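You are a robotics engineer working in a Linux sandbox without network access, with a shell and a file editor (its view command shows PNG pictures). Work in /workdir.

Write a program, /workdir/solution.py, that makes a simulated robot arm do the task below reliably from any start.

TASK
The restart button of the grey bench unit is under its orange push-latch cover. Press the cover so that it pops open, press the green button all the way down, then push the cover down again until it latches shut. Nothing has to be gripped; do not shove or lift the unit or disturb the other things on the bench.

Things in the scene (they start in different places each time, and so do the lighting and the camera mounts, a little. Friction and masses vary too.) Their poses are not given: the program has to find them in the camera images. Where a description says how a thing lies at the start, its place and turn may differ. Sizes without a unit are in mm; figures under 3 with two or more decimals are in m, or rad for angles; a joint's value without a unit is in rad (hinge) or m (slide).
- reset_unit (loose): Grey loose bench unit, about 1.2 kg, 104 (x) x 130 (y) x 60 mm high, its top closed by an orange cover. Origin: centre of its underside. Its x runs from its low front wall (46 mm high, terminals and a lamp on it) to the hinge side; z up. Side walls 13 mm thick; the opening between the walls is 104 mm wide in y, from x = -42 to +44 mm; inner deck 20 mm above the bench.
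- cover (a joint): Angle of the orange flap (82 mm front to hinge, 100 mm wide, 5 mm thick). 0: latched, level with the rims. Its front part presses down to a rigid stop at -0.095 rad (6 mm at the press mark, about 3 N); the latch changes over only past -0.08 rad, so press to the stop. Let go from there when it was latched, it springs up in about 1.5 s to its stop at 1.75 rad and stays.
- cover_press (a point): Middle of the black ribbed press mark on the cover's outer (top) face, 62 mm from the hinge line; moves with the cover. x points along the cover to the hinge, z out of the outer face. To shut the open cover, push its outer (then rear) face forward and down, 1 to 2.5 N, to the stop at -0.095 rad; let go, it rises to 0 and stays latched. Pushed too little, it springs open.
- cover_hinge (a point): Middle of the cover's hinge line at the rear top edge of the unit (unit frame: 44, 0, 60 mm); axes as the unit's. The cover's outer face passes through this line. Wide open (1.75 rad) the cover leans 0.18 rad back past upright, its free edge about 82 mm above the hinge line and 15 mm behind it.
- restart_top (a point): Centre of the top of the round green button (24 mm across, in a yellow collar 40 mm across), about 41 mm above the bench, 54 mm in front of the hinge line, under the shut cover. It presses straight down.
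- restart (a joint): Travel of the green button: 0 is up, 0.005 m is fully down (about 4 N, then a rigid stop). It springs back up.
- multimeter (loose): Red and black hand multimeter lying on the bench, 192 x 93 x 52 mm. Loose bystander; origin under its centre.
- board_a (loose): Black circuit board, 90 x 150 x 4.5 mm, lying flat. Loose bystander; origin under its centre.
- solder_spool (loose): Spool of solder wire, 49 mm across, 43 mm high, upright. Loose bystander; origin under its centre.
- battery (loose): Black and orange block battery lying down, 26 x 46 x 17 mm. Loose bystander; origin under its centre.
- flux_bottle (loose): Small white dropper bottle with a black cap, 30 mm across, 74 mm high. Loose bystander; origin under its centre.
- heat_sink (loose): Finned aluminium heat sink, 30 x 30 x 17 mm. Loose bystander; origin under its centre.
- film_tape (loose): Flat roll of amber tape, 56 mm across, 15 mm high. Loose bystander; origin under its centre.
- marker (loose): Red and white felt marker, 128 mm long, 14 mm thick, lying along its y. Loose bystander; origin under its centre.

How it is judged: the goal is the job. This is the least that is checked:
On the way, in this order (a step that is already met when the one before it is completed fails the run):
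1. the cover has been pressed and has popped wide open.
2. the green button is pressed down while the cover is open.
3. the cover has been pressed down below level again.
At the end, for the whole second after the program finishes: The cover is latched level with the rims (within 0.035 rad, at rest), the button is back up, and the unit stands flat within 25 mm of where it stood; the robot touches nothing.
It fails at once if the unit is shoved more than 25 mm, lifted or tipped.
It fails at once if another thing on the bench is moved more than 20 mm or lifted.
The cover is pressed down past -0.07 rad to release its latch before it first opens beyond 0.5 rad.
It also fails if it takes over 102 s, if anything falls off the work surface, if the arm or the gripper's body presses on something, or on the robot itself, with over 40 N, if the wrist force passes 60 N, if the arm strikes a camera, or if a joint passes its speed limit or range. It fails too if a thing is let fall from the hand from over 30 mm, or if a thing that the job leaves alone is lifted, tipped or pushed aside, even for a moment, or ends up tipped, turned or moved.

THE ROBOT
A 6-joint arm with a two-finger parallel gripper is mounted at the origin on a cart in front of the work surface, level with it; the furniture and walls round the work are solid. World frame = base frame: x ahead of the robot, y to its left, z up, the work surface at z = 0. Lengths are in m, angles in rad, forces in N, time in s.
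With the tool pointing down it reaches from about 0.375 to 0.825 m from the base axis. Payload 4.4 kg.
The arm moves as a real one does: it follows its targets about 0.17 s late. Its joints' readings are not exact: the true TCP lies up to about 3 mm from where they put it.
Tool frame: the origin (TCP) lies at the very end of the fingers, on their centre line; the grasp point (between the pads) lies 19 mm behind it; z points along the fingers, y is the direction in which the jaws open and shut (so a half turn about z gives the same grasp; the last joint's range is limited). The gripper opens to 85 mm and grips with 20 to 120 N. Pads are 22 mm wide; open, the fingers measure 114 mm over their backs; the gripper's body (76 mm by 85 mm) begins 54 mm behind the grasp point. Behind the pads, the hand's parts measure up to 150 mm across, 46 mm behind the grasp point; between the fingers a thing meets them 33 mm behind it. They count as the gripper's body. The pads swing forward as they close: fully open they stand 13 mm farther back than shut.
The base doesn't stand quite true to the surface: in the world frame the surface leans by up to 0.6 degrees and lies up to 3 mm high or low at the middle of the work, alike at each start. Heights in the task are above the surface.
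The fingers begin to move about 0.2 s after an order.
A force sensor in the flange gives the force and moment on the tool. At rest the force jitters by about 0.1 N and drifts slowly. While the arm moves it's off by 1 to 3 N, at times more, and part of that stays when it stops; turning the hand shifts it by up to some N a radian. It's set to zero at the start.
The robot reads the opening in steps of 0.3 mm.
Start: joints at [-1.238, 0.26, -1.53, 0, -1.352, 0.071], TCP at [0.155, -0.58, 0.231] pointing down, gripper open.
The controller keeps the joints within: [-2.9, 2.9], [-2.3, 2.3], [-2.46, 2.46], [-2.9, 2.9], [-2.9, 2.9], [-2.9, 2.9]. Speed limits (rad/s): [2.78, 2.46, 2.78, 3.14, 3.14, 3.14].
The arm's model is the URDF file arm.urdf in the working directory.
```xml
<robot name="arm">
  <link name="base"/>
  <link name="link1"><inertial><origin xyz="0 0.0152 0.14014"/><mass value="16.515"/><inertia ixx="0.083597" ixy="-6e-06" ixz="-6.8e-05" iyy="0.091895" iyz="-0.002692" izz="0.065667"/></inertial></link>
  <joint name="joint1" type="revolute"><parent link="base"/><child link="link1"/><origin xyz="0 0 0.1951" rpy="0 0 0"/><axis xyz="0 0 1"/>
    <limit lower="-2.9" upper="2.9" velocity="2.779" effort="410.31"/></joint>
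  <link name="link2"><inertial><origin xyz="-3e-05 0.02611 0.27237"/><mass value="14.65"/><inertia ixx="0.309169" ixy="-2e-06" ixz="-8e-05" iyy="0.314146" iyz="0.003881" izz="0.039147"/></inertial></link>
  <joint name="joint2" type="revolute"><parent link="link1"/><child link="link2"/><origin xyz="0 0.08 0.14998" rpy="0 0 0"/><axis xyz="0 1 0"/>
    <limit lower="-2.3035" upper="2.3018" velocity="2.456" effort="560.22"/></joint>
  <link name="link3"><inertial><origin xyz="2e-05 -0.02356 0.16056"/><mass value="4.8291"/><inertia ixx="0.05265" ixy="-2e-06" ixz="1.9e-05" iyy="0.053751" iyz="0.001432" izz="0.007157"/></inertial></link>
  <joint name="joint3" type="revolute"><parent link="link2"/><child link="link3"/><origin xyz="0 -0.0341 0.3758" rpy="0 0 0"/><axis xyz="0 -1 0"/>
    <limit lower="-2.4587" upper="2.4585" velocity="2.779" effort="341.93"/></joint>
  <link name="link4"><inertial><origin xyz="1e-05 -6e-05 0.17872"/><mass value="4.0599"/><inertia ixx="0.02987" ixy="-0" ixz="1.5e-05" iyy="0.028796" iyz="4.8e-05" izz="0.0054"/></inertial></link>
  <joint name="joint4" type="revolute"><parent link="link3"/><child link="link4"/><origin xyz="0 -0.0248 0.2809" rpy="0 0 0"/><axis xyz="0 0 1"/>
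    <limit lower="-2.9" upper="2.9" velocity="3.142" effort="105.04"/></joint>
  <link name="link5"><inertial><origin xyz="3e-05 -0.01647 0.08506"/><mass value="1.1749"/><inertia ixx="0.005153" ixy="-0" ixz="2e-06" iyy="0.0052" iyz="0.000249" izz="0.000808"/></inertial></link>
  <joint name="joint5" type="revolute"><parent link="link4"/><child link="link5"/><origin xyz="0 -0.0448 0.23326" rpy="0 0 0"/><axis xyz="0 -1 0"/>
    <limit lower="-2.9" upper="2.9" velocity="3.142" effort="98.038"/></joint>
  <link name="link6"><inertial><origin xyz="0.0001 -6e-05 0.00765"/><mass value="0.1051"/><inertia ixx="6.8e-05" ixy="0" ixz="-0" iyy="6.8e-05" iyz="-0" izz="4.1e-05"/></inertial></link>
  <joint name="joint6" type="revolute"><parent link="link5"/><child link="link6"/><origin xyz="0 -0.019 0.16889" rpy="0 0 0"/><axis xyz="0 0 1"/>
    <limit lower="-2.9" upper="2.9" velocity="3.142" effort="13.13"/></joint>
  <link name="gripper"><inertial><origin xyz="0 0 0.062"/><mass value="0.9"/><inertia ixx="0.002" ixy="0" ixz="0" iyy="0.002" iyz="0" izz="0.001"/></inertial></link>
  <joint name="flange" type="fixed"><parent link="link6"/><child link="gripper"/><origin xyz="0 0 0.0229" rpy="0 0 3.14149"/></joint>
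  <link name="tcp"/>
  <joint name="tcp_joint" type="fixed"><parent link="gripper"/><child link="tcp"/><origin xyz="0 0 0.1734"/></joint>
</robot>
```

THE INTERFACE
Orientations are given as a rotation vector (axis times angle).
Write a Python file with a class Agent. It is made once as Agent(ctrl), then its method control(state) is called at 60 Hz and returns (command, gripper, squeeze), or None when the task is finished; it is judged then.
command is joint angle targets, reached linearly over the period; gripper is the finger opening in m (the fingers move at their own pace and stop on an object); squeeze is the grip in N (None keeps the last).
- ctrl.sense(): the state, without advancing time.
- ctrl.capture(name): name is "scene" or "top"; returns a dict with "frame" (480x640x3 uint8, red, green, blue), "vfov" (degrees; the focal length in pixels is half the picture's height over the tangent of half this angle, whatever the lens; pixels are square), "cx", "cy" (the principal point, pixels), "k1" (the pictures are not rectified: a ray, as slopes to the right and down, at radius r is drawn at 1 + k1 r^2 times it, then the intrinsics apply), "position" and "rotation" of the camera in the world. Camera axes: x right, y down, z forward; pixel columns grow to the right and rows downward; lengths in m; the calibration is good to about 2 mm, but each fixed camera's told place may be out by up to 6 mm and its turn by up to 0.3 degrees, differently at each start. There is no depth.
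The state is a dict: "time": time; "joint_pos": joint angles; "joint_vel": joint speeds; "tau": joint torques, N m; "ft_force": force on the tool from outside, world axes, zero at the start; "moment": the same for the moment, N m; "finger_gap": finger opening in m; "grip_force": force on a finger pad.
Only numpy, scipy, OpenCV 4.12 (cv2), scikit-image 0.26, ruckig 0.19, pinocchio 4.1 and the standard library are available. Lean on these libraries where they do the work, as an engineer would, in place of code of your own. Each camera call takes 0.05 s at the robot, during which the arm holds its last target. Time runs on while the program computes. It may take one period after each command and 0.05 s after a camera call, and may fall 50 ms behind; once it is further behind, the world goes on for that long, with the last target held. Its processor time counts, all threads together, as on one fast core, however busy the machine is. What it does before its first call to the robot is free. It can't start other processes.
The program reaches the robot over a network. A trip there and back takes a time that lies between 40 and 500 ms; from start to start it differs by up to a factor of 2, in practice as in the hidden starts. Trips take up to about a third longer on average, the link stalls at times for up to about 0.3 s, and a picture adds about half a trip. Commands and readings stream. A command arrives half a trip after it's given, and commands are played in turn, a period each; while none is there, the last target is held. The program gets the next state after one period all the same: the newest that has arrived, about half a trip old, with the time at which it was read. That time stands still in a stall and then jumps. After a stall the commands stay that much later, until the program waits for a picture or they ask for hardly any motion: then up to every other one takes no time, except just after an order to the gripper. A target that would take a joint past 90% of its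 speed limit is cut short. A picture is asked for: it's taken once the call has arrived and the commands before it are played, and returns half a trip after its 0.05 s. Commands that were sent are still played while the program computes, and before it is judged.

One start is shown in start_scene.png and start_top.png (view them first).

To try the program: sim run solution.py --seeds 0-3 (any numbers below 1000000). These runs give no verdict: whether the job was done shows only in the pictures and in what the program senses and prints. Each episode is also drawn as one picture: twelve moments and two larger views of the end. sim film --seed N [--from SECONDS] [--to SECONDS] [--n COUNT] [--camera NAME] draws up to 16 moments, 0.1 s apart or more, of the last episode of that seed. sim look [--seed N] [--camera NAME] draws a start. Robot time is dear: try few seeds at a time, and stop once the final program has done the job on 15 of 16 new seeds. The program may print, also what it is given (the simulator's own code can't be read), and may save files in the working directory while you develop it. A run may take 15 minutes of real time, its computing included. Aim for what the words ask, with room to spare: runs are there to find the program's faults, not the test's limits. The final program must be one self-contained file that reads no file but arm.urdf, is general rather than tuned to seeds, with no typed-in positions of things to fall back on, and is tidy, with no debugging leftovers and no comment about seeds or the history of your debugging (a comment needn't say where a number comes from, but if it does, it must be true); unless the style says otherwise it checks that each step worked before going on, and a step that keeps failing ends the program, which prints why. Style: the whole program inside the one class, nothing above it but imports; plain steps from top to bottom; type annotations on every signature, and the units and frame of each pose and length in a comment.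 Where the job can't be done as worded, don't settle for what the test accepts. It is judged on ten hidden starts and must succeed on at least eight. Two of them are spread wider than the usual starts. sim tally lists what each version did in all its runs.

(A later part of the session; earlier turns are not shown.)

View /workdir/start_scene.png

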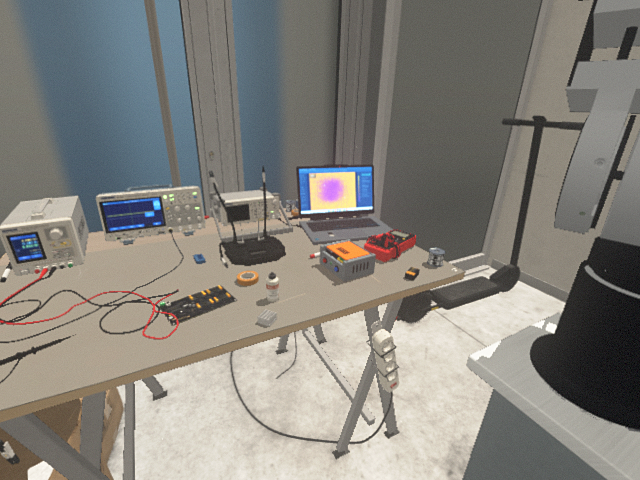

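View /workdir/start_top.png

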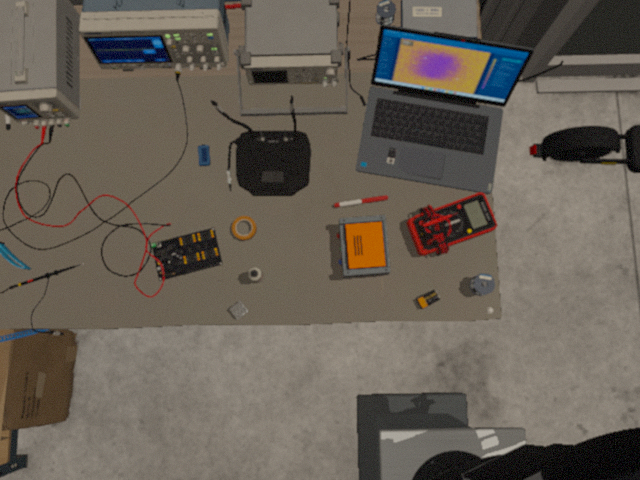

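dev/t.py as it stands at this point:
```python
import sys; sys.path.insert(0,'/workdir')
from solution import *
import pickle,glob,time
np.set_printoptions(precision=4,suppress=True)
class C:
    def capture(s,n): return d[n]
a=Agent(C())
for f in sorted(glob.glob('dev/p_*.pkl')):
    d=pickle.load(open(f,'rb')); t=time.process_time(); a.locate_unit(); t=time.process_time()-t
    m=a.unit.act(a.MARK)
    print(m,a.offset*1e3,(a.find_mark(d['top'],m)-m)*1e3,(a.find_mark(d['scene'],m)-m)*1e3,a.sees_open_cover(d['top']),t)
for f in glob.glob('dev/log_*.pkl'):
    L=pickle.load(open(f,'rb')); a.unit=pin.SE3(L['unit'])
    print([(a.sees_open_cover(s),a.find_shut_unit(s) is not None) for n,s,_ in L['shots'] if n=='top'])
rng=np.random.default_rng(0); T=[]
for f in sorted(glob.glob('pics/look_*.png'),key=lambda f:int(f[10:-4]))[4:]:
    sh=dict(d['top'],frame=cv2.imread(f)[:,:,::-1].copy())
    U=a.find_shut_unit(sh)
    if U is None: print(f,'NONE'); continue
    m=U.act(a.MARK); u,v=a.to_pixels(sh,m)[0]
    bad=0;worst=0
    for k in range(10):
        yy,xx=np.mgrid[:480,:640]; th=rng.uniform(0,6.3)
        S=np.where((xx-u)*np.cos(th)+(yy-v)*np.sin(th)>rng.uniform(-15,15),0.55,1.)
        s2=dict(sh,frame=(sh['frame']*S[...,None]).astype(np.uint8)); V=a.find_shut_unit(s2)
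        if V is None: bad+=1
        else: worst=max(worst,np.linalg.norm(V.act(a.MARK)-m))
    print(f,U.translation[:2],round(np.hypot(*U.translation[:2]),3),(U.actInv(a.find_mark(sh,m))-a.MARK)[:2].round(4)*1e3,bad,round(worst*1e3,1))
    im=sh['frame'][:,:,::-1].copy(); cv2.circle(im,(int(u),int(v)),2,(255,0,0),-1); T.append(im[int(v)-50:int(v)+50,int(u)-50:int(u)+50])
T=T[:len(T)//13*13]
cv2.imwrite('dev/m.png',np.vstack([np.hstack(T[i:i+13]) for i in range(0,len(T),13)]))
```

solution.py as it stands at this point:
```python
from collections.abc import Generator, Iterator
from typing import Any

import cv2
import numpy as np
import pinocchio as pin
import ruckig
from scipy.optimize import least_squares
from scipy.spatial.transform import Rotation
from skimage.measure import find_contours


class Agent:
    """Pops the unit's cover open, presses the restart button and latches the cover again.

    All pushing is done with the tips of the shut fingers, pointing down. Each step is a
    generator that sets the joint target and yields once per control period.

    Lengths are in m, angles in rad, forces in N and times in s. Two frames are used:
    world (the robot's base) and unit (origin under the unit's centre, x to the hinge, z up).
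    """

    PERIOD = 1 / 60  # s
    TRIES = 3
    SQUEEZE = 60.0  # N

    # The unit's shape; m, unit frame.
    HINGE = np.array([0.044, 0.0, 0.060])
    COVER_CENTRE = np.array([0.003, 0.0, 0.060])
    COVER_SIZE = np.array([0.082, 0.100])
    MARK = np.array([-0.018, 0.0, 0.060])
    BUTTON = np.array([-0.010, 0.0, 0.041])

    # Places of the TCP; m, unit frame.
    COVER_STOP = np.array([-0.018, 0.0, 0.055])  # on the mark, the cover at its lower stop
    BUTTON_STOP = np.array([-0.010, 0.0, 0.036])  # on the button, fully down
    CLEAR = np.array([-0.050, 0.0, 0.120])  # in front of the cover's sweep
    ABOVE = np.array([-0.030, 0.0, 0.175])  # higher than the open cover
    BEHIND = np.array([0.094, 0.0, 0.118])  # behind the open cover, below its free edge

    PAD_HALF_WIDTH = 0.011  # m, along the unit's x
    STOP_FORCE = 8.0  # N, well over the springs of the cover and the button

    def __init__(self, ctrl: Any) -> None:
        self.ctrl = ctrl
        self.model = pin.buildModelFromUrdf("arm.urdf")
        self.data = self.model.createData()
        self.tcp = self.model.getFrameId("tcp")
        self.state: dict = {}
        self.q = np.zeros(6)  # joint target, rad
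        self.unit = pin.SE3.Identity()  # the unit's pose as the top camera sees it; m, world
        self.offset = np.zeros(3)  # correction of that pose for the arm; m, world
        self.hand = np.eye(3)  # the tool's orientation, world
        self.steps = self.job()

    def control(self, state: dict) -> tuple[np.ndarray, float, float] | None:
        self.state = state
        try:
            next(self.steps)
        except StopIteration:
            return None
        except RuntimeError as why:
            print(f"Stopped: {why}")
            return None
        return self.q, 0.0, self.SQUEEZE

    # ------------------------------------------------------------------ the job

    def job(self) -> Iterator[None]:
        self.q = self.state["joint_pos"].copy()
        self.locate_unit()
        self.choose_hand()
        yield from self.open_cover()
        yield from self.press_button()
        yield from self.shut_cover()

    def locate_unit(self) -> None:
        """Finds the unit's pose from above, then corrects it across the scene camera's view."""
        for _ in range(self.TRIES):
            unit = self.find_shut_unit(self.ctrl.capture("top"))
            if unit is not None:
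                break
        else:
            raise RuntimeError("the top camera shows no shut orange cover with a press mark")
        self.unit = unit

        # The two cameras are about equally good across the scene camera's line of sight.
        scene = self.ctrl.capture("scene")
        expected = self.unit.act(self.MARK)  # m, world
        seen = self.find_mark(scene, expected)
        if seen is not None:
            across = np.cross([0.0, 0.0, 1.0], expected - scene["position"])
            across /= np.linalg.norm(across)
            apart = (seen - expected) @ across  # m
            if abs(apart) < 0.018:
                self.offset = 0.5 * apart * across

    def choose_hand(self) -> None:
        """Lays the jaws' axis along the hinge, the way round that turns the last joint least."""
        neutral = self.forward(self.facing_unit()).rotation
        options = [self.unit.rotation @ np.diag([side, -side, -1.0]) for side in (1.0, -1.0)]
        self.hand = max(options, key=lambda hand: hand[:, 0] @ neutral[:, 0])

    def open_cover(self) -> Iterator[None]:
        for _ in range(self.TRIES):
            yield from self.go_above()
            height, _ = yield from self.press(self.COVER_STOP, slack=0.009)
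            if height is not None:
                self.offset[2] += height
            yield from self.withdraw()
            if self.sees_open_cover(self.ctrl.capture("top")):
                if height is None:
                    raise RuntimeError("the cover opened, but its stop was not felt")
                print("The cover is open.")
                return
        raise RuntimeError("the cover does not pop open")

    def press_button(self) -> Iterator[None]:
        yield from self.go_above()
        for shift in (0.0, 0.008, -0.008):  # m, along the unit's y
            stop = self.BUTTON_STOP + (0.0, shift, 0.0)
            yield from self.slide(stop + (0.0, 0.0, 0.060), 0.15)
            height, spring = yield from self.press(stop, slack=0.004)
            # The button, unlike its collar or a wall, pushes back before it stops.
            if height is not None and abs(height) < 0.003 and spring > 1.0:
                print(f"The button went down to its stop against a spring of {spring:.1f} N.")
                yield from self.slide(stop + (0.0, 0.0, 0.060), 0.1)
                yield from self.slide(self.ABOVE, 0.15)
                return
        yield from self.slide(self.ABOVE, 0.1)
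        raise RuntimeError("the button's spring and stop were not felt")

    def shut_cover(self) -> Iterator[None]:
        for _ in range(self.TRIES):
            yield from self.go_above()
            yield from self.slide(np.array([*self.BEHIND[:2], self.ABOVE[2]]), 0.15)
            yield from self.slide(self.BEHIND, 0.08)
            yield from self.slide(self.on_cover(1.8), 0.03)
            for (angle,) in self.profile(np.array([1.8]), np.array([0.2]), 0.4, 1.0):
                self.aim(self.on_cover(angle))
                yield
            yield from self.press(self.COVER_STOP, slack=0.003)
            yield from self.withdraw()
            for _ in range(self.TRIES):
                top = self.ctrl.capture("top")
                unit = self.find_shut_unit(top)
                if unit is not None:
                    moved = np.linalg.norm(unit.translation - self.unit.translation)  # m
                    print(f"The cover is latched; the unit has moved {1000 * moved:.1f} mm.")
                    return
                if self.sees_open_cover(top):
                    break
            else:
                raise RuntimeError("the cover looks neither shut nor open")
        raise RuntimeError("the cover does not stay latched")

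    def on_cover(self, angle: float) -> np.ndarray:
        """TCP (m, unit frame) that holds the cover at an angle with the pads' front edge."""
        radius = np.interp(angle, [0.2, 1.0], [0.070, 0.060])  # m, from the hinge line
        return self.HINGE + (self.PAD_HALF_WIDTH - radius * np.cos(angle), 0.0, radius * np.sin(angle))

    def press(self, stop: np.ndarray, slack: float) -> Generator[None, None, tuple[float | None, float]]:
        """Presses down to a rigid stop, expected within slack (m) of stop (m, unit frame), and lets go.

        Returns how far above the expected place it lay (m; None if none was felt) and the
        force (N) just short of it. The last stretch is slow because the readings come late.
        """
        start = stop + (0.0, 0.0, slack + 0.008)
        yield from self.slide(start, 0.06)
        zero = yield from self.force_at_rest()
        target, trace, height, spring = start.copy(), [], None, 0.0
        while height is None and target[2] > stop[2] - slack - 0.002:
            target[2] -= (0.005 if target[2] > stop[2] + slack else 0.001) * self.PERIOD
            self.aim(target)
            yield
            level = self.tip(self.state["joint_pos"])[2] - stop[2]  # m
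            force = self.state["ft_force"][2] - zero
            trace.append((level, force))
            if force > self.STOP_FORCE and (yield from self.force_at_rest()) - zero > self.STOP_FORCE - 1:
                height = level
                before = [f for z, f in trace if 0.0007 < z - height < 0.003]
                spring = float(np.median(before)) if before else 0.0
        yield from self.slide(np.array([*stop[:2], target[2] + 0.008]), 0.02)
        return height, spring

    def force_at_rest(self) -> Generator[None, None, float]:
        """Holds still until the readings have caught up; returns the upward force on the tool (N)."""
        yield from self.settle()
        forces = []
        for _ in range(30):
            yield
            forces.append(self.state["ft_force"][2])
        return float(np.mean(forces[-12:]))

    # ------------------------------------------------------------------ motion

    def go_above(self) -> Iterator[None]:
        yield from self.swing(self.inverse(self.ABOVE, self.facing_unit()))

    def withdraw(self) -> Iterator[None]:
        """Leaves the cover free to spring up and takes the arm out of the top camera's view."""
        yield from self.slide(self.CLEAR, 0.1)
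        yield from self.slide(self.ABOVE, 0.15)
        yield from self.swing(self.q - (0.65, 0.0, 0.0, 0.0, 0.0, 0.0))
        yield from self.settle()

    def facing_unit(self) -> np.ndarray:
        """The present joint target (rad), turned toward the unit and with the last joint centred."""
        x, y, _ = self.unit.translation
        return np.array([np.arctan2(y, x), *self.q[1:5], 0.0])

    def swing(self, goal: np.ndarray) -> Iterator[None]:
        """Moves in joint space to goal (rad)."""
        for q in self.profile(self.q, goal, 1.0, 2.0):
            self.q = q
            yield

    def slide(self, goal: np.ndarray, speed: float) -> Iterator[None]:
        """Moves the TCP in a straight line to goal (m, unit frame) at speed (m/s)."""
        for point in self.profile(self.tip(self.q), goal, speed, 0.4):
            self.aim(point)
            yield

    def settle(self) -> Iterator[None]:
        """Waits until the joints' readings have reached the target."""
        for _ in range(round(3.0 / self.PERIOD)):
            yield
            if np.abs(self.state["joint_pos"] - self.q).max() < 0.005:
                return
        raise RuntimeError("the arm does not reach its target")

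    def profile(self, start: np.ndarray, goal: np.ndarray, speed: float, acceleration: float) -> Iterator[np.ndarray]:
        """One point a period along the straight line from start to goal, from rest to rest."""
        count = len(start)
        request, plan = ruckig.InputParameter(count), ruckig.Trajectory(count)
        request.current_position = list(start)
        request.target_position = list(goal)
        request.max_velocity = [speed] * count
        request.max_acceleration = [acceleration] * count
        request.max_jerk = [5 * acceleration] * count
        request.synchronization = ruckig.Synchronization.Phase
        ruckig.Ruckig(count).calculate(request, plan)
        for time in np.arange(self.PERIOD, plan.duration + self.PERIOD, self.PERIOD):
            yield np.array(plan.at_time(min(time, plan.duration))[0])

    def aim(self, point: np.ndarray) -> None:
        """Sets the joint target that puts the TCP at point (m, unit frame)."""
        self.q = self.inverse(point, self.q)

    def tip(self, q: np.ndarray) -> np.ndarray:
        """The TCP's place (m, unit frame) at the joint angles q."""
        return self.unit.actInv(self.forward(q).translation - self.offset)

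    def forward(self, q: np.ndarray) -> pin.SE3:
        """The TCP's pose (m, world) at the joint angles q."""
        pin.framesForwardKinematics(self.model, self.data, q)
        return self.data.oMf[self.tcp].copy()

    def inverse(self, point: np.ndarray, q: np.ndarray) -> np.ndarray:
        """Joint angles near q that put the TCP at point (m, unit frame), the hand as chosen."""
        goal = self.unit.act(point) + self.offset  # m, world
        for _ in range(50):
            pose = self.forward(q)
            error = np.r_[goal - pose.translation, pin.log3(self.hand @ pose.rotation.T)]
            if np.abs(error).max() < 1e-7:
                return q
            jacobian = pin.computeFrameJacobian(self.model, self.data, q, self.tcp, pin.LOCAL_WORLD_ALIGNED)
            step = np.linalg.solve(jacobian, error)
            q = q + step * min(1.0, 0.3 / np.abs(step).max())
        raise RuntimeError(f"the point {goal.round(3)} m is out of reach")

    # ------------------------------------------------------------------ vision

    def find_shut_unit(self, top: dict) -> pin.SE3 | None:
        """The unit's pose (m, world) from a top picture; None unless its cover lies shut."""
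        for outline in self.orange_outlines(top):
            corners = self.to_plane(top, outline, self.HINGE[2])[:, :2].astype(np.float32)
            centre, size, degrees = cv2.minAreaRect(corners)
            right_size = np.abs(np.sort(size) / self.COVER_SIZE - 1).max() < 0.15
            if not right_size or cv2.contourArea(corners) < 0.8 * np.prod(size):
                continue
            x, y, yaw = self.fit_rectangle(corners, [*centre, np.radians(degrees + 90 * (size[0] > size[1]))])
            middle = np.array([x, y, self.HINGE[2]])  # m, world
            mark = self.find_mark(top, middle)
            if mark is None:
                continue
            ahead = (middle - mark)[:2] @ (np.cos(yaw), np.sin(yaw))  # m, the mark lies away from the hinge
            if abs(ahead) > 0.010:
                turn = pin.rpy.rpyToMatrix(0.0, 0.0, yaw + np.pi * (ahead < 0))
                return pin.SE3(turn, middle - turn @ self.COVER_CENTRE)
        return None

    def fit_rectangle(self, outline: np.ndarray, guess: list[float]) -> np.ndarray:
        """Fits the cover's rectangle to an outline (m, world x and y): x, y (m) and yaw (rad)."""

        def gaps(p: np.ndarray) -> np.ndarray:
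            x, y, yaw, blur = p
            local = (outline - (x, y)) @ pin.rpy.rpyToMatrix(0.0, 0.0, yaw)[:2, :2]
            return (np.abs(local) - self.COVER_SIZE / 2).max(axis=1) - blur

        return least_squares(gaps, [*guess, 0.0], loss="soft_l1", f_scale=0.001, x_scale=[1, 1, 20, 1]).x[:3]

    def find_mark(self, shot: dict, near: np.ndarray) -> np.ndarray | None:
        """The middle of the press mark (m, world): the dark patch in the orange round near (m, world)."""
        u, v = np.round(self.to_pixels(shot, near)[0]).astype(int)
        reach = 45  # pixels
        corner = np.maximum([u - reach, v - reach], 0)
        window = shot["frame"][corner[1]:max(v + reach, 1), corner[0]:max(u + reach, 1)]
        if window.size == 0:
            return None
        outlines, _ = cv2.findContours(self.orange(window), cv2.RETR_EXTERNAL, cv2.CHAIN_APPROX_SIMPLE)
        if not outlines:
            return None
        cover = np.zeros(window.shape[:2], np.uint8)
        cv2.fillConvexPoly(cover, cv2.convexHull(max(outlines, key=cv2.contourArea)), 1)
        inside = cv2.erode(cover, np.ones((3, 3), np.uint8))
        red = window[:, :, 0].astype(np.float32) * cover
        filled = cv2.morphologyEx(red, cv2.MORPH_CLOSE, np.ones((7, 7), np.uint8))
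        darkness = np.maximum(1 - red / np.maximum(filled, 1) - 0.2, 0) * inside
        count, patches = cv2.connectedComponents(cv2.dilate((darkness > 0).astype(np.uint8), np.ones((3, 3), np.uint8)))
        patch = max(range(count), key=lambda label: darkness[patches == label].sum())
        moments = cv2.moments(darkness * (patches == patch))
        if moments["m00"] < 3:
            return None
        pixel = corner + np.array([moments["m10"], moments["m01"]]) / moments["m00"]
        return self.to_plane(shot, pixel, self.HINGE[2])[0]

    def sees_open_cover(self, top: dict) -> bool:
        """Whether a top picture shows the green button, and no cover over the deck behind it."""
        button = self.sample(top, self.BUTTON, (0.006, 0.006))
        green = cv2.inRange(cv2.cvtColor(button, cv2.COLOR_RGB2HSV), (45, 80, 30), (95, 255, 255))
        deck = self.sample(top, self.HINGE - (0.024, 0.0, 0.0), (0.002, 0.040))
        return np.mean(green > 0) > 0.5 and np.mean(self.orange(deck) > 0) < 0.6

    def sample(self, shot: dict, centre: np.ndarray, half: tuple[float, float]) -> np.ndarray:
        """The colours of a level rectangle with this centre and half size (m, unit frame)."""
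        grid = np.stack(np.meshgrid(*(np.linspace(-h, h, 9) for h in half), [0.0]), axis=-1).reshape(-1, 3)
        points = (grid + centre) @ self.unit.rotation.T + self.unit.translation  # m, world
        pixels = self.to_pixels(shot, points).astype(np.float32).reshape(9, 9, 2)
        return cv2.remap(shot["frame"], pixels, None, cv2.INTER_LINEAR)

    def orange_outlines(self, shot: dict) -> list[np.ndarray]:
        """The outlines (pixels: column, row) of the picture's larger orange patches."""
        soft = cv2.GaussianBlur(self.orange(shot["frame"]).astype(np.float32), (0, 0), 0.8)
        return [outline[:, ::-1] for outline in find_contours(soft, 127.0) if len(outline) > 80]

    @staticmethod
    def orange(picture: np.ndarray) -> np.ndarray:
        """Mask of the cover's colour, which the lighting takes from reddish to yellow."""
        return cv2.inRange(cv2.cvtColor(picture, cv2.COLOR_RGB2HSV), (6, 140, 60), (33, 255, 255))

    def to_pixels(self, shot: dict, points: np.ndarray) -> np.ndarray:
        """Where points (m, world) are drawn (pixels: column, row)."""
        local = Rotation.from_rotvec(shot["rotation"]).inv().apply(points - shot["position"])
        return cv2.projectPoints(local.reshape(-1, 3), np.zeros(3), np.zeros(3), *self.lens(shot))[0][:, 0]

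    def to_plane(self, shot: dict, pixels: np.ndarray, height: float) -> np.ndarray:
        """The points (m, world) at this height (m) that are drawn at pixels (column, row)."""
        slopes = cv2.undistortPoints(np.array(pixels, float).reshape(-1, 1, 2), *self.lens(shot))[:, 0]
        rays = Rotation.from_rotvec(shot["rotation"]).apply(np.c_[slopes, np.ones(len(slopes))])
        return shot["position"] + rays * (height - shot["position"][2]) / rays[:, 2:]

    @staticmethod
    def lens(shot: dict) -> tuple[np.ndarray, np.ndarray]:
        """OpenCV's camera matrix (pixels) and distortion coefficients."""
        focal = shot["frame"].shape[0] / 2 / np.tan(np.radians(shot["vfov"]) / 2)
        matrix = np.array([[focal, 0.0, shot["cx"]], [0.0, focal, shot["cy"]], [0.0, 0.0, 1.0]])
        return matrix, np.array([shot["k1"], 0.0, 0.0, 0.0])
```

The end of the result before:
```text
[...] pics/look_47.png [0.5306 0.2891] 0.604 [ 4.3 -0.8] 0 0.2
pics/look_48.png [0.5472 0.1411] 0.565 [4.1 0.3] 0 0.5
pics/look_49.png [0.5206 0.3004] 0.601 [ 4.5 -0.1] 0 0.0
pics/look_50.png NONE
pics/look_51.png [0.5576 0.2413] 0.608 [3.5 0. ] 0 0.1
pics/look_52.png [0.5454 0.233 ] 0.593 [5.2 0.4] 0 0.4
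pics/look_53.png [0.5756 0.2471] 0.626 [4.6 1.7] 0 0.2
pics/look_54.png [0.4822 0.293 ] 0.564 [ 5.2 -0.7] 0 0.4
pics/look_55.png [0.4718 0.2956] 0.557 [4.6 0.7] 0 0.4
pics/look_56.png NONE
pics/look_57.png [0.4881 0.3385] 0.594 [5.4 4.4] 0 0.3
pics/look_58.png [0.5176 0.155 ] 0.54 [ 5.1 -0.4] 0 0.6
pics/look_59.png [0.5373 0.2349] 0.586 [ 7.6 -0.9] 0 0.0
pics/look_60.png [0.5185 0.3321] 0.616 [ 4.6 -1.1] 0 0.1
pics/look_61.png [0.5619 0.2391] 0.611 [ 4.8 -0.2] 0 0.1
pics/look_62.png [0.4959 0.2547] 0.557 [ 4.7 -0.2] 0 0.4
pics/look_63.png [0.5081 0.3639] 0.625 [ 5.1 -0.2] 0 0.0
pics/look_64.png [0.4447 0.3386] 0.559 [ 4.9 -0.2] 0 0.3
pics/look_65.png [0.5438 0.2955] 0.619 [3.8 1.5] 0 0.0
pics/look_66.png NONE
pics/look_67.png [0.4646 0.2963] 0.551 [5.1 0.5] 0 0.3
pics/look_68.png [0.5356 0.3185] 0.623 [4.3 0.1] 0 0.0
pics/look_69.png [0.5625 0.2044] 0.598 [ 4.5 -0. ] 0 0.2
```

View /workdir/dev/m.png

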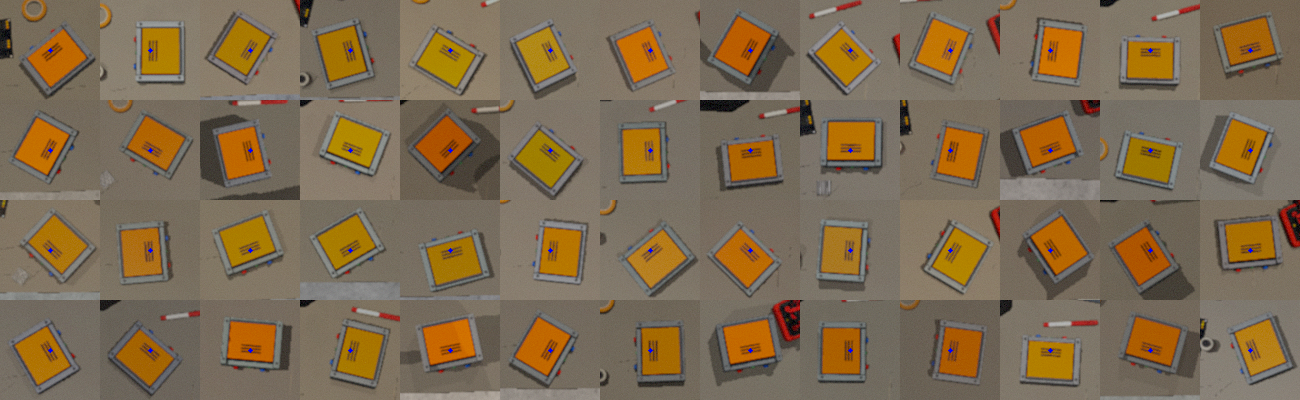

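```bash
cd /workdir; python3 - <<'E'
s=open('solution.py').read()
def between(s,a,b,new):
    i=s.index(a); j=s.index(b,i); return s[:i]+new+s[j:]
s=between(s,'        # The two cameras are about','    def choose_hand','''        # The two cameras are about equally good across the scene camera's line of sight.
        apart = self.disagreement(self.ctrl.capture("scene"))  # m, world
        if apart is not None:
            self.offset = apart / 2
        else:
            print("The scene camera has no clear view of the cover; going by the top camera alone.")

''')
s=between(s,'            mark = self.find_mark(top, middle)','    def fit_rectangle','''            turns = [pin.rpy.rpyToMatrix(0.0, 0.0, yaw + half_turn) for half_turn in (0.0, np.pi)]
            poses = [pin.SE3(turn, middle - turn @ self.COVER_CENTRE) for turn in turns]
            ribs = [self.ribbing(top, pose) for pose in poses]
            if max(ribs) > 2 * min(ribs):
                return poses[int(np.argmax(ribs))]
        return None

''')
s=between(s,'    def find_mark','    def sees_open_cover','''    def ribbing(self, top: dict, unit: pin.SE3) -> float:
        """How strongly thin dark lines show where the press mark would be for this pose (m, world)."""
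        red = self.sample(top, unit, self.MARK + (0.003, 0.0, 0.0), (0.016, 0.014))[:, :, 0]
        profile = np.log1p(red.astype(np.float32)).mean(axis=0, keepdims=True)
        return float(cv2.morphologyEx(profile, cv2.MORPH_BLACKHAT, np.ones((1, 11), np.uint8)).mean())

    def disagreement(self, scene: dict) -> np.ndarray | None:
        """How far (m, world) the scene camera sees the cover to the side of the pose found from above."""
        zoom, reach, search = 4, 52, 8  # the window's and the search's half sizes are in pixels
        middle = self.unit.act(self.COVER_CENTRE)  # m, world
        centre = self.to_pixels(scene, middle)[0]
        window = cv2.getRectSubPix(scene["frame"], (2 * reach, 2 * reach), tuple(centre))
        seen = self.orange(cv2.resize(window, None, fx=zoom, fy=zoom))

        # The silhouette is the top face and the 5 mm front edge; m, unit frame.
        x, y = self.COVER_SIZE / 2
        corners = self.COVER_CENTRE + [(a, b, c) for a, c in ((x, 0.0), (-x, 0.0), (-x, -0.005)) for b in (y, -y)]
        pixels = self.to_pixels(scene, corners @ self.unit.rotation.T + self.unit.translation)
        hull = cv2.convexHull(np.round(zoom * (pixels - centre + reach - search) - 0.5).astype(np.int32))
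        silhouette = cv2.fillConvexPoly(np.zeros((2 * zoom * (reach - search),) * 2, np.uint8), hull, 255)

        _, score, _, place = cv2.minMaxLoc(cv2.matchTemplate(seen, silhouette, cv2.TM_CCOEFF_NORMED))
        found = self.to_plane(scene, centre + np.array(place) / zoom - search, middle[2])[0]  # m, world
        across = np.cross([0.0, 0.0, 1.0], middle - scene["position"])
        across /= np.linalg.norm(across)
        return across * ((found - middle) @ across) if score > 0.55 else None

''')
s=s.replace("self.sample(top, self.BUTTON","self.sample(top, self.unit, self.BUTTON").replace("self.sample(top, self.HINGE","self.sample(top, self.unit, self.HINGE")
s=between(s,'    def sample','    def orange_outlines','''    def sample(self, shot: dict, unit: pin.SE3, centre: np.ndarray, half: tuple[float, float]) -> np.ndarray:
        """The picture of a level rectangle with this centre and half size (m, frame of the pose unit).

        Its columns run along the unit's x, its rows along y, 1 mm apart.
        """
        grid = np.stack(np.meshgrid(*(np.arange(-h, h + 1e-6, 0.001) for h in half), [0.0]), axis=-1)
        points = (grid.reshape(-1, 3) + centre) @ unit.rotation.T + unit.translation  # m, world
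        pixels = self.to_pixels(shot, points).astype(np.float32).reshape(*grid.shape[:2], 2)
        return cv2.remap(shot["frame"], pixels, None, cv2.INTER_LINEAR)

''')
s=s.replace("return np.mean(green > 0) > 0.5 and np.mean(self.orange(deck) > 0) < 0.6","return bool(np.mean(green > 0) > 0.5 and np.mean(self.orange(deck) > 0) < 0.6)")
open('solution.py','w').write(s)
t=open('dev/t.py').read()
t=t.replace("(a.find_mark(d['top'],m)-m)*1e3,(a.find_mark(d['scene'],m)-m)*1e3,","").replace("(U.actInv(a.find_mark(sh,m))-a.MARK)[:2].round(4)*1e3","round(a.ribbing(sh,U),3),round(a.ribbing(sh,U*pin.SE3(np.diag([-1.,-1,1]),np.array([.006,0,0]))),4)")
t=t.replace("a=Agent(C())","a=Agent(C())\n_m=cv2.minMaxLoc\ndef mm(x): r=_m(x); print('score',r[1],r[3]); return r\ncv2.minMaxLoc=mm")
t=t.replace("rng=np","""    top=L['shots'][3][1]; g=cv2.inRange(cv2.cvtColor(a.sample(top,a.unit,a.BUTTON,(.02,.02)),cv2.COLOR_RGB2HSV),(45,80,30),(95,255,255)); print('button',np.argwhere(g).mean(0)[::-1]-20)
rng=np""")
open('dev/t.py','w').write(t)
E
python3 dev/t.py
```

```text
score 0.9606960415840149 (34, 44)
[0.5084 0.293  0.06  ] [-0.2907 -0.5408  0.    ] False 0.05281659400000005
score 0.8799018859863281 (38, 30)
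[0.5537 0.4301 0.06  ] [-0.6142 -1.6896  0.    ] False 0.0393861310000001
score 0.9386024475097656 (42, 37)
[0.5409 0.2807 0.06  ] [-1.3705 -2.7617  0.    ] False 0.04004161399999995
score 0.9764406085014343 (22, 33)
[0.5339 0.2052 0.06  ] [ 1.7784  2.6967 -0.    ] False 0.035825303999999836
[(False, True), (True, False), (False, True)]
button [ 2.2201 -0.1003]
[(False, True), (True, False), (False, True)]
button [1.3556 0.2286]
pics/look_5.png [0.5529 0.4264] 0.698 0.065 0.0017 0 0.1
pics/look_6.png [0.5251 0.3213] 0.616 0.077 0.0015 0 0.0
pics/look_7.png [0.4817 0.2025] 0.523 0.057 0.002 0 0.3
pics/look_8.png [0.5113 0.2209] 0.557 0.054 0.0014 0 0.0
pics/look_9.png [0.4823 0.4124] 0.635 0.086 0.0019 0 0.2
pics/look_10.png [0.4808 0.3766] 0.611 0.063 0.0011 1 0.1
pics/look_11.png [0.5074 0.2082] 0.548 0.063 0.001 0 0.0
pics/look_12.png [0.5171 0.2334] 0.567 0.056 0.0009 1 0.0
pics/look_13.png [0.454  0.3259] 0.559 0.071 0.0016 0 0.4
pics/look_14.png [0.5513 0.2056] 0.588 0.054 0.0017 0 0.1
pics/look_15.png [0.5616 0.1777] 0.589 0.064 0.0009 0 0.0
pics/look_16.png [0.4776 0.2676] 0.547 0.067 0.0009 0 0.1
pics/look_17.png [0.5034 0.3813] 0.631 0.054 0.0025 0 0.0
pics/look_18.png [0.5531 0.2483] 0.606 0.055 0.0012 0 0.1
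pics/look_19.png [0.5374 0.2023] 0.574 0.076 0.0018 0 0.5
pics/look_20.png [0.477 0.308] 0.568 0.065 0.0012 0 0.4
pics/look_21.png [0.5026 0.3559] 0.616 0.064 0.0019 0 0.2
pics/look_22.png [0.5406 0.2851] 0.611 0.062 0.0015 0 0.0
pics/look_23.png [0.5232 0.2389] 0.575 0.057 0.0005 0 0.0
pics/look_24.png [0.5639 0.229 ] 0.609 0.054 0.0011 0 0.4
pics/look_25.png [0.5863 0.2621] 0.642 0.052 0.0019 0 0.8
pics/look_26.png [0.4887 0.3046] 0.576 0.069 0.0021 0 0.2
pics/look_27.png [0.4863 0.1577] 0.511 0.063 0.0011 0 0.6
pics/look_28.png [0.545  0.2794] 0.612 0.054 0.0022 0 0.2
pics/look_29.png [0.5726 0.3147] 0.653 0.055 0.002 0 0.0
pics/look_30.png [0.5229 0.4263] 0.675 0.072 0.0016 0 0.4
pics/look_31.png [0.4746 0.3446] 0.587 0.062 0.0018 0 0.1
pics/look_32.png [0.4661 0.1434] 0.488 0.06 0.0009 0 0.3
pics/look_33.png [0.5369 0.164 ] 0.561 0.047 0.0015 0 0.6
pics/look_34.png [0.5207 0.2639] 0.584 0.067 0.0015 0 0.1
pics/look_35.png [0.4881 0.2806] 0.563 0.068 0.0019 0 0.6
pics/look_36.png [0.4904 0.4029] 0.635 0.061 0.0017 0 0.0
pics/look_37.png [0.4938 0.3137] 0.585 0.056 0.0015 0 0.1
pics/look_38.png [0.4878 0.3027] 0.574 0.064 0.0018 0 0.4
pics/look_39.png [0.451  0.2178] 0.501 0.064 0.0014 1 0.3
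pics/look_40.png [0.4408 0.2451] 0.504 0.065 0.0022 0 0.1
pics/look_41.png [0.5119 0.2911] 0.589 0.059 0.0015 0 0.0
pics/look_42.png [0.4691 0.305 ] 0.56 0.064 0.0021 0 0.0
pics/look_43.png [0.4772 0.2219] 0.526 0.057 0.0015 0 0.0
pics/look_44.png [0.4976 0.3085] 0.586 0.057 0.0009 0 0.1
pics/look_45.png [0.515  0.1616] 0.54 0.058 0.001 0 0.3
pics/look_46.png [0.4948 0.2333] 0.547 0.064 0.0011 0 0.5
pics/look_47.png [0.5306 0.2891] 0.604 0.069 0.0012 0 0.1
pics/look_48.png [0.5472 0.1411] 0.565 0.064 0.0015 0 0.5
pics/look_49.png [0.5206 0.3004] 0.601 0.07 0.0022 0 0.0
pics/look_50.png [0.4669 0.1462] 0.489 0.06 0.0017 0 0.1
pics/look_51.png [0.5576 0.2413] 0.608 0.059 0.0009 0 0.1
pics/look_52.png [0.5454 0.233 ] 0.593 0.062 0.0009 0 0.4
pics/look_53.png [0.5756 0.2471] 0.626 0.061 0.0019 0 0.2
pics/look_54.png [0.4822 0.293 ] 0.564 0.065 0.0014 0 0.4
pics/look_55.png [0.4718 0.2956] 0.557 0.076 0.0018 0 0.5
pics/look_56.png [0.5637 0.2863] 0.632 0.05 0.002 0 0.3
pics/look_57.png [0.4881 0.3385] 0.594 0.081 0.0024 0 0.3
pics/look_58.png [0.5176 0.155 ] 0.54 0.064 0.0016 0 0.5
pics/look_59.png [0.5373 0.2349] 0.586 0.059 0.0022 1 0.0
pics/look_60.png [0.5185 0.3321] 0.616 0.058 0.0015 0 0.0
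pics/look_61.png [0.5619 0.2391] 0.611 0.054 0.0009 0 0.0
pics/look_62.png [0.4959 0.2547] 0.557 0.068 0.0022 0 0.4
pics/look_63.png [0.5081 0.3639] 0.625 0.068 0.001 0 0.0
pics/look_64.png [0.4447 0.3386] 0.559 0.073 0.0017 0 0.3
pics/look_65.png [0.5438 0.2955] 0.619 0.06 0.0016 0 0.0
pics/look_66.png [0.5098 0.2798] 0.582 0.052 0.0015 0 0.0
pics/look_67.png [0.4646 0.2963] 0.551 0.063 0.0013 0 0.3
pics/look_68.png [0.5356 0.3185] 0.623 0.059 0.002 0 0.0
pics/look_69.png [0.5625 0.2044] 0.598 0.063 0.0022 0 0.2
```

```bash
cd /workdir; python3 - <<'E'
s=open('solution.py').read()
def between(s,a,b,new):
    i=s.index(a); j=s.index(b,i); return s[:i]+new+s[j:]
s=between(s,'    def sees_open_cover','    def sample','''    def find_uncovered_button(self, top: dict) -> np.ndarray | None:
        """The green button's top (m, unit frame) from a top picture; None unless the cover stands open."""
        deck = self.sample(top, self.unit, self.HINGE - (0.024, 0.0, 0.0), (0.002, 0.040))
        half = 0.026  # m
        view = self.sample(top, self.unit, self.BUTTON, (half, half))
        green = cv2.inRange(cv2.cvtColor(view, cv2.COLOR_RGB2HSV), (45, 80, 45), (95, 255, 255))
        _, _, stats, centres = cv2.connectedComponentsWithStats(green)
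        areas = stats[1:, cv2.CC_STAT_AREA]  # mm^2
        if np.mean(self.orange(deck) > 0) > 0.6 or areas.max(initial=0) < 200:
            return None
        return self.BUTTON + (*(0.001 * centres[1 + areas.argmax()] - half), 0.0)

''')
s=s.replace('''        yield from self.open_cover()
        yield from self.press_button()
''','''        button = yield from self.open_cover()
        yield from self.press_button(button)
''')
s=between(s,'    def open_cover','            yield from self.slide(stop + (0.0, 0.0, 0.060), 0.15)','''    def open_cover(self) -> Generator[None, None, np.ndarray]:
        """Presses the cover to its stop and lets it spring up; returns the button's top (m, unit frame)."""
        for _ in range(self.TRIES):
            yield from self.go_above()
            height, _ = yield from self.press(self.COVER_STOP, slack=0.009)
            yield from self.withdraw()
            if height is None:
                raise RuntimeError("the cover's stop was not felt")
            self.offset[2] += height
            for _ in range(self.TRIES):
                button = self.find_uncovered_button(self.ctrl.capture("top"))
                if button is not None:
                    print("The cover is open.")
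                    return button
        raise RuntimeError("the cover does not pop open")

    def press_button(self, button: np.ndarray) -> Iterator[None]:
        """Presses the button, whose top is at button (m, unit frame), all the way down."""
        yield from self.go_above()
        for shift in (0.0, 0.008, -0.008):  # m, along the unit's y
            stop = button + (0.0, shift, -self.BUTTON_TRAVEL)
''')
s=s.replace("    BUTTON_STOP = np.array([-0.010, 0.0, 0.036])  # on the button, fully down\n","")
s=s.replace("    BUTTON = np.array([-0.010, 0.0, 0.041])\n","    BUTTON = np.array([-0.010, 0.0, 0.041])\n    BUTTON_TRAVEL = 0.005\n")
s=s.replace("if self.sees_open_cover(top):","if self.find_uncovered_button(top) is not None:")
s=s.replace('''    def shut_cover(self) -> Iterator[None]:
''','''    def shut_cover(self) -> Iterator[None]:
        """Gets behind the open cover, follows its arc down and presses it to its stop."""
''')
open('solution.py','w').write(s)
E
cat >> dev/log_tail.py <<'E'
    def press(s, stop, slack):
        r = yield from _Base.press(s, stop, slack)
        print('  press', s.state['time'], (stop*1e3).round(1), r, (s.offset*1e3).round(1)); return r
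    def force_at_rest(s):
        r = yield from _Base.force_at_rest(s)
        if r > 6: s.ctrl.capture('scene')
        return r
E
rm dev/log_*.pkl; cat solution.py dev/log_tail.py > dev/logged.py; sim run dev/logged.py --seeds 2-5
```

```text
seed 2: ran (57.18 s)
  peaks (forces smoothed over 0.04 s; joint_speed as a share of its limit): {'wrist_N': 17.79, 'joint_speed': 0.36}
  printed:
      press 17.8583 [-18.   0.  55.] (np.float64(0.0011859407120396112), 1.1943165629180723) [-0.3 -0.5  0. ]
    The cover is open.
      press 33.075 [-8.  -0.6 36. ] (np.float64(0.0010760573279436705), 2.8382314922941605) [-0.3 -0.5  1.2]
    The button went down to its stop against a spring of 2.8 N.
      press 51.6833 [-18.   0.  55.] (np.float64(-4.248650292779099e-05), 0.5262918338542377) [-0.3 -0.5  1.2]
    The cover is latched; the unit has moved 0.0 mm.
    /workdir/dev/log_17948_1868.pkl
seed 3: ran (56.78 s)
  peaks (forces smoothed over 0.04 s; joint_speed as a share of its limit): {'wrist_N': 12.59, 'joint_speed': 0.36}
  printed:
      press 18.0333 [-18.   0.  55.] (np.float64(0.0008216674252128839), 1.3346257671371167) [ 1.8  2.7 -0. ]
    The cover is open.
      press 32.4583 [-8.4  0.4 36. ] (np.float64(0.001649837177379855), 3.4370937269176003) [1.8 2.7 0.8]
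    The button went down to its stop against a spring of 3.4 N.
      press 51.0167 [-18.   0.  55.] (np.float64(-4.896197977669048e-05), 0.6082496854290534) [1.8 2.7 0.8]
    The cover is latched; the unit has moved 0.1 mm.
    /workdir/dev/log_17944_1869.pkl
seed 4: ran (57.21 s)
  peaks (forces smoothed over 0.04 s; joint_speed as a share of its limit): {'wrist_N': 14.66, 'joint_speed': 0.36}
  printed:
      press 18.55 [-18.   0.  55.] (np.float64(0.0009906882130132286), 2.3106145053066545) [ 0.3  0.6 -0. ]
    The cover is open.
      press 33.0083 [-7.9 -0.5 36. ] (np.float64(0.0015466277146187826), 2.43803227503536) [0.3 0.6 1. ]
    The button went down to its stop against a spring of 2.4 N.
      press 51.575 [-18.   0.  55.] (np.float64(-9.013236084284837e-05), 0.4231382242010253) [0.3 0.6 1. ]
    The cover is latched; the unit has moved 0.1 mm.
    /workdir/dev/log_17946_1871.pkl
seed 5: ran (59.67 s)
  peaks (forces smoothed over 0.04 s; joint_speed as a share of its limit): {'wrist_N': 22.62, 'joint_speed': 0.36}
  printed:
      press 18.2833 [-18.   0.  55.] (np.float64(0.0009490224297657376), 2.079792375046555) [ 1.6  2.1 -0. ]
    The cover is open.
      press 34.425 [-8.   0.2 36. ] (np.float64(0.0011753165177987648), 3.201460002291763) [1.6 2.1 0.9]
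    The button went down to its stop against a spring of 3.2 N.
      press 53.5667 [-18.   0.  55.] (np.float64(-0.00015027856131125117), 0.7875594904729522) [1.6 2.1 0.9]
    The cover is latched; the unit has moved 0.0 mm.
    /workdir/dev/log_17947_1873.pkl
seed 2 drawn, picture: /workdir/pics/film_10_2.png
seed 3 drawn, picture: /workdir/pics/film_10_3.png
seed 4 drawn, picture: /workdir/pics/film_10_4.png
seed 5 drawn, picture: /workdir/pics/film_10_5.png
4 run
```

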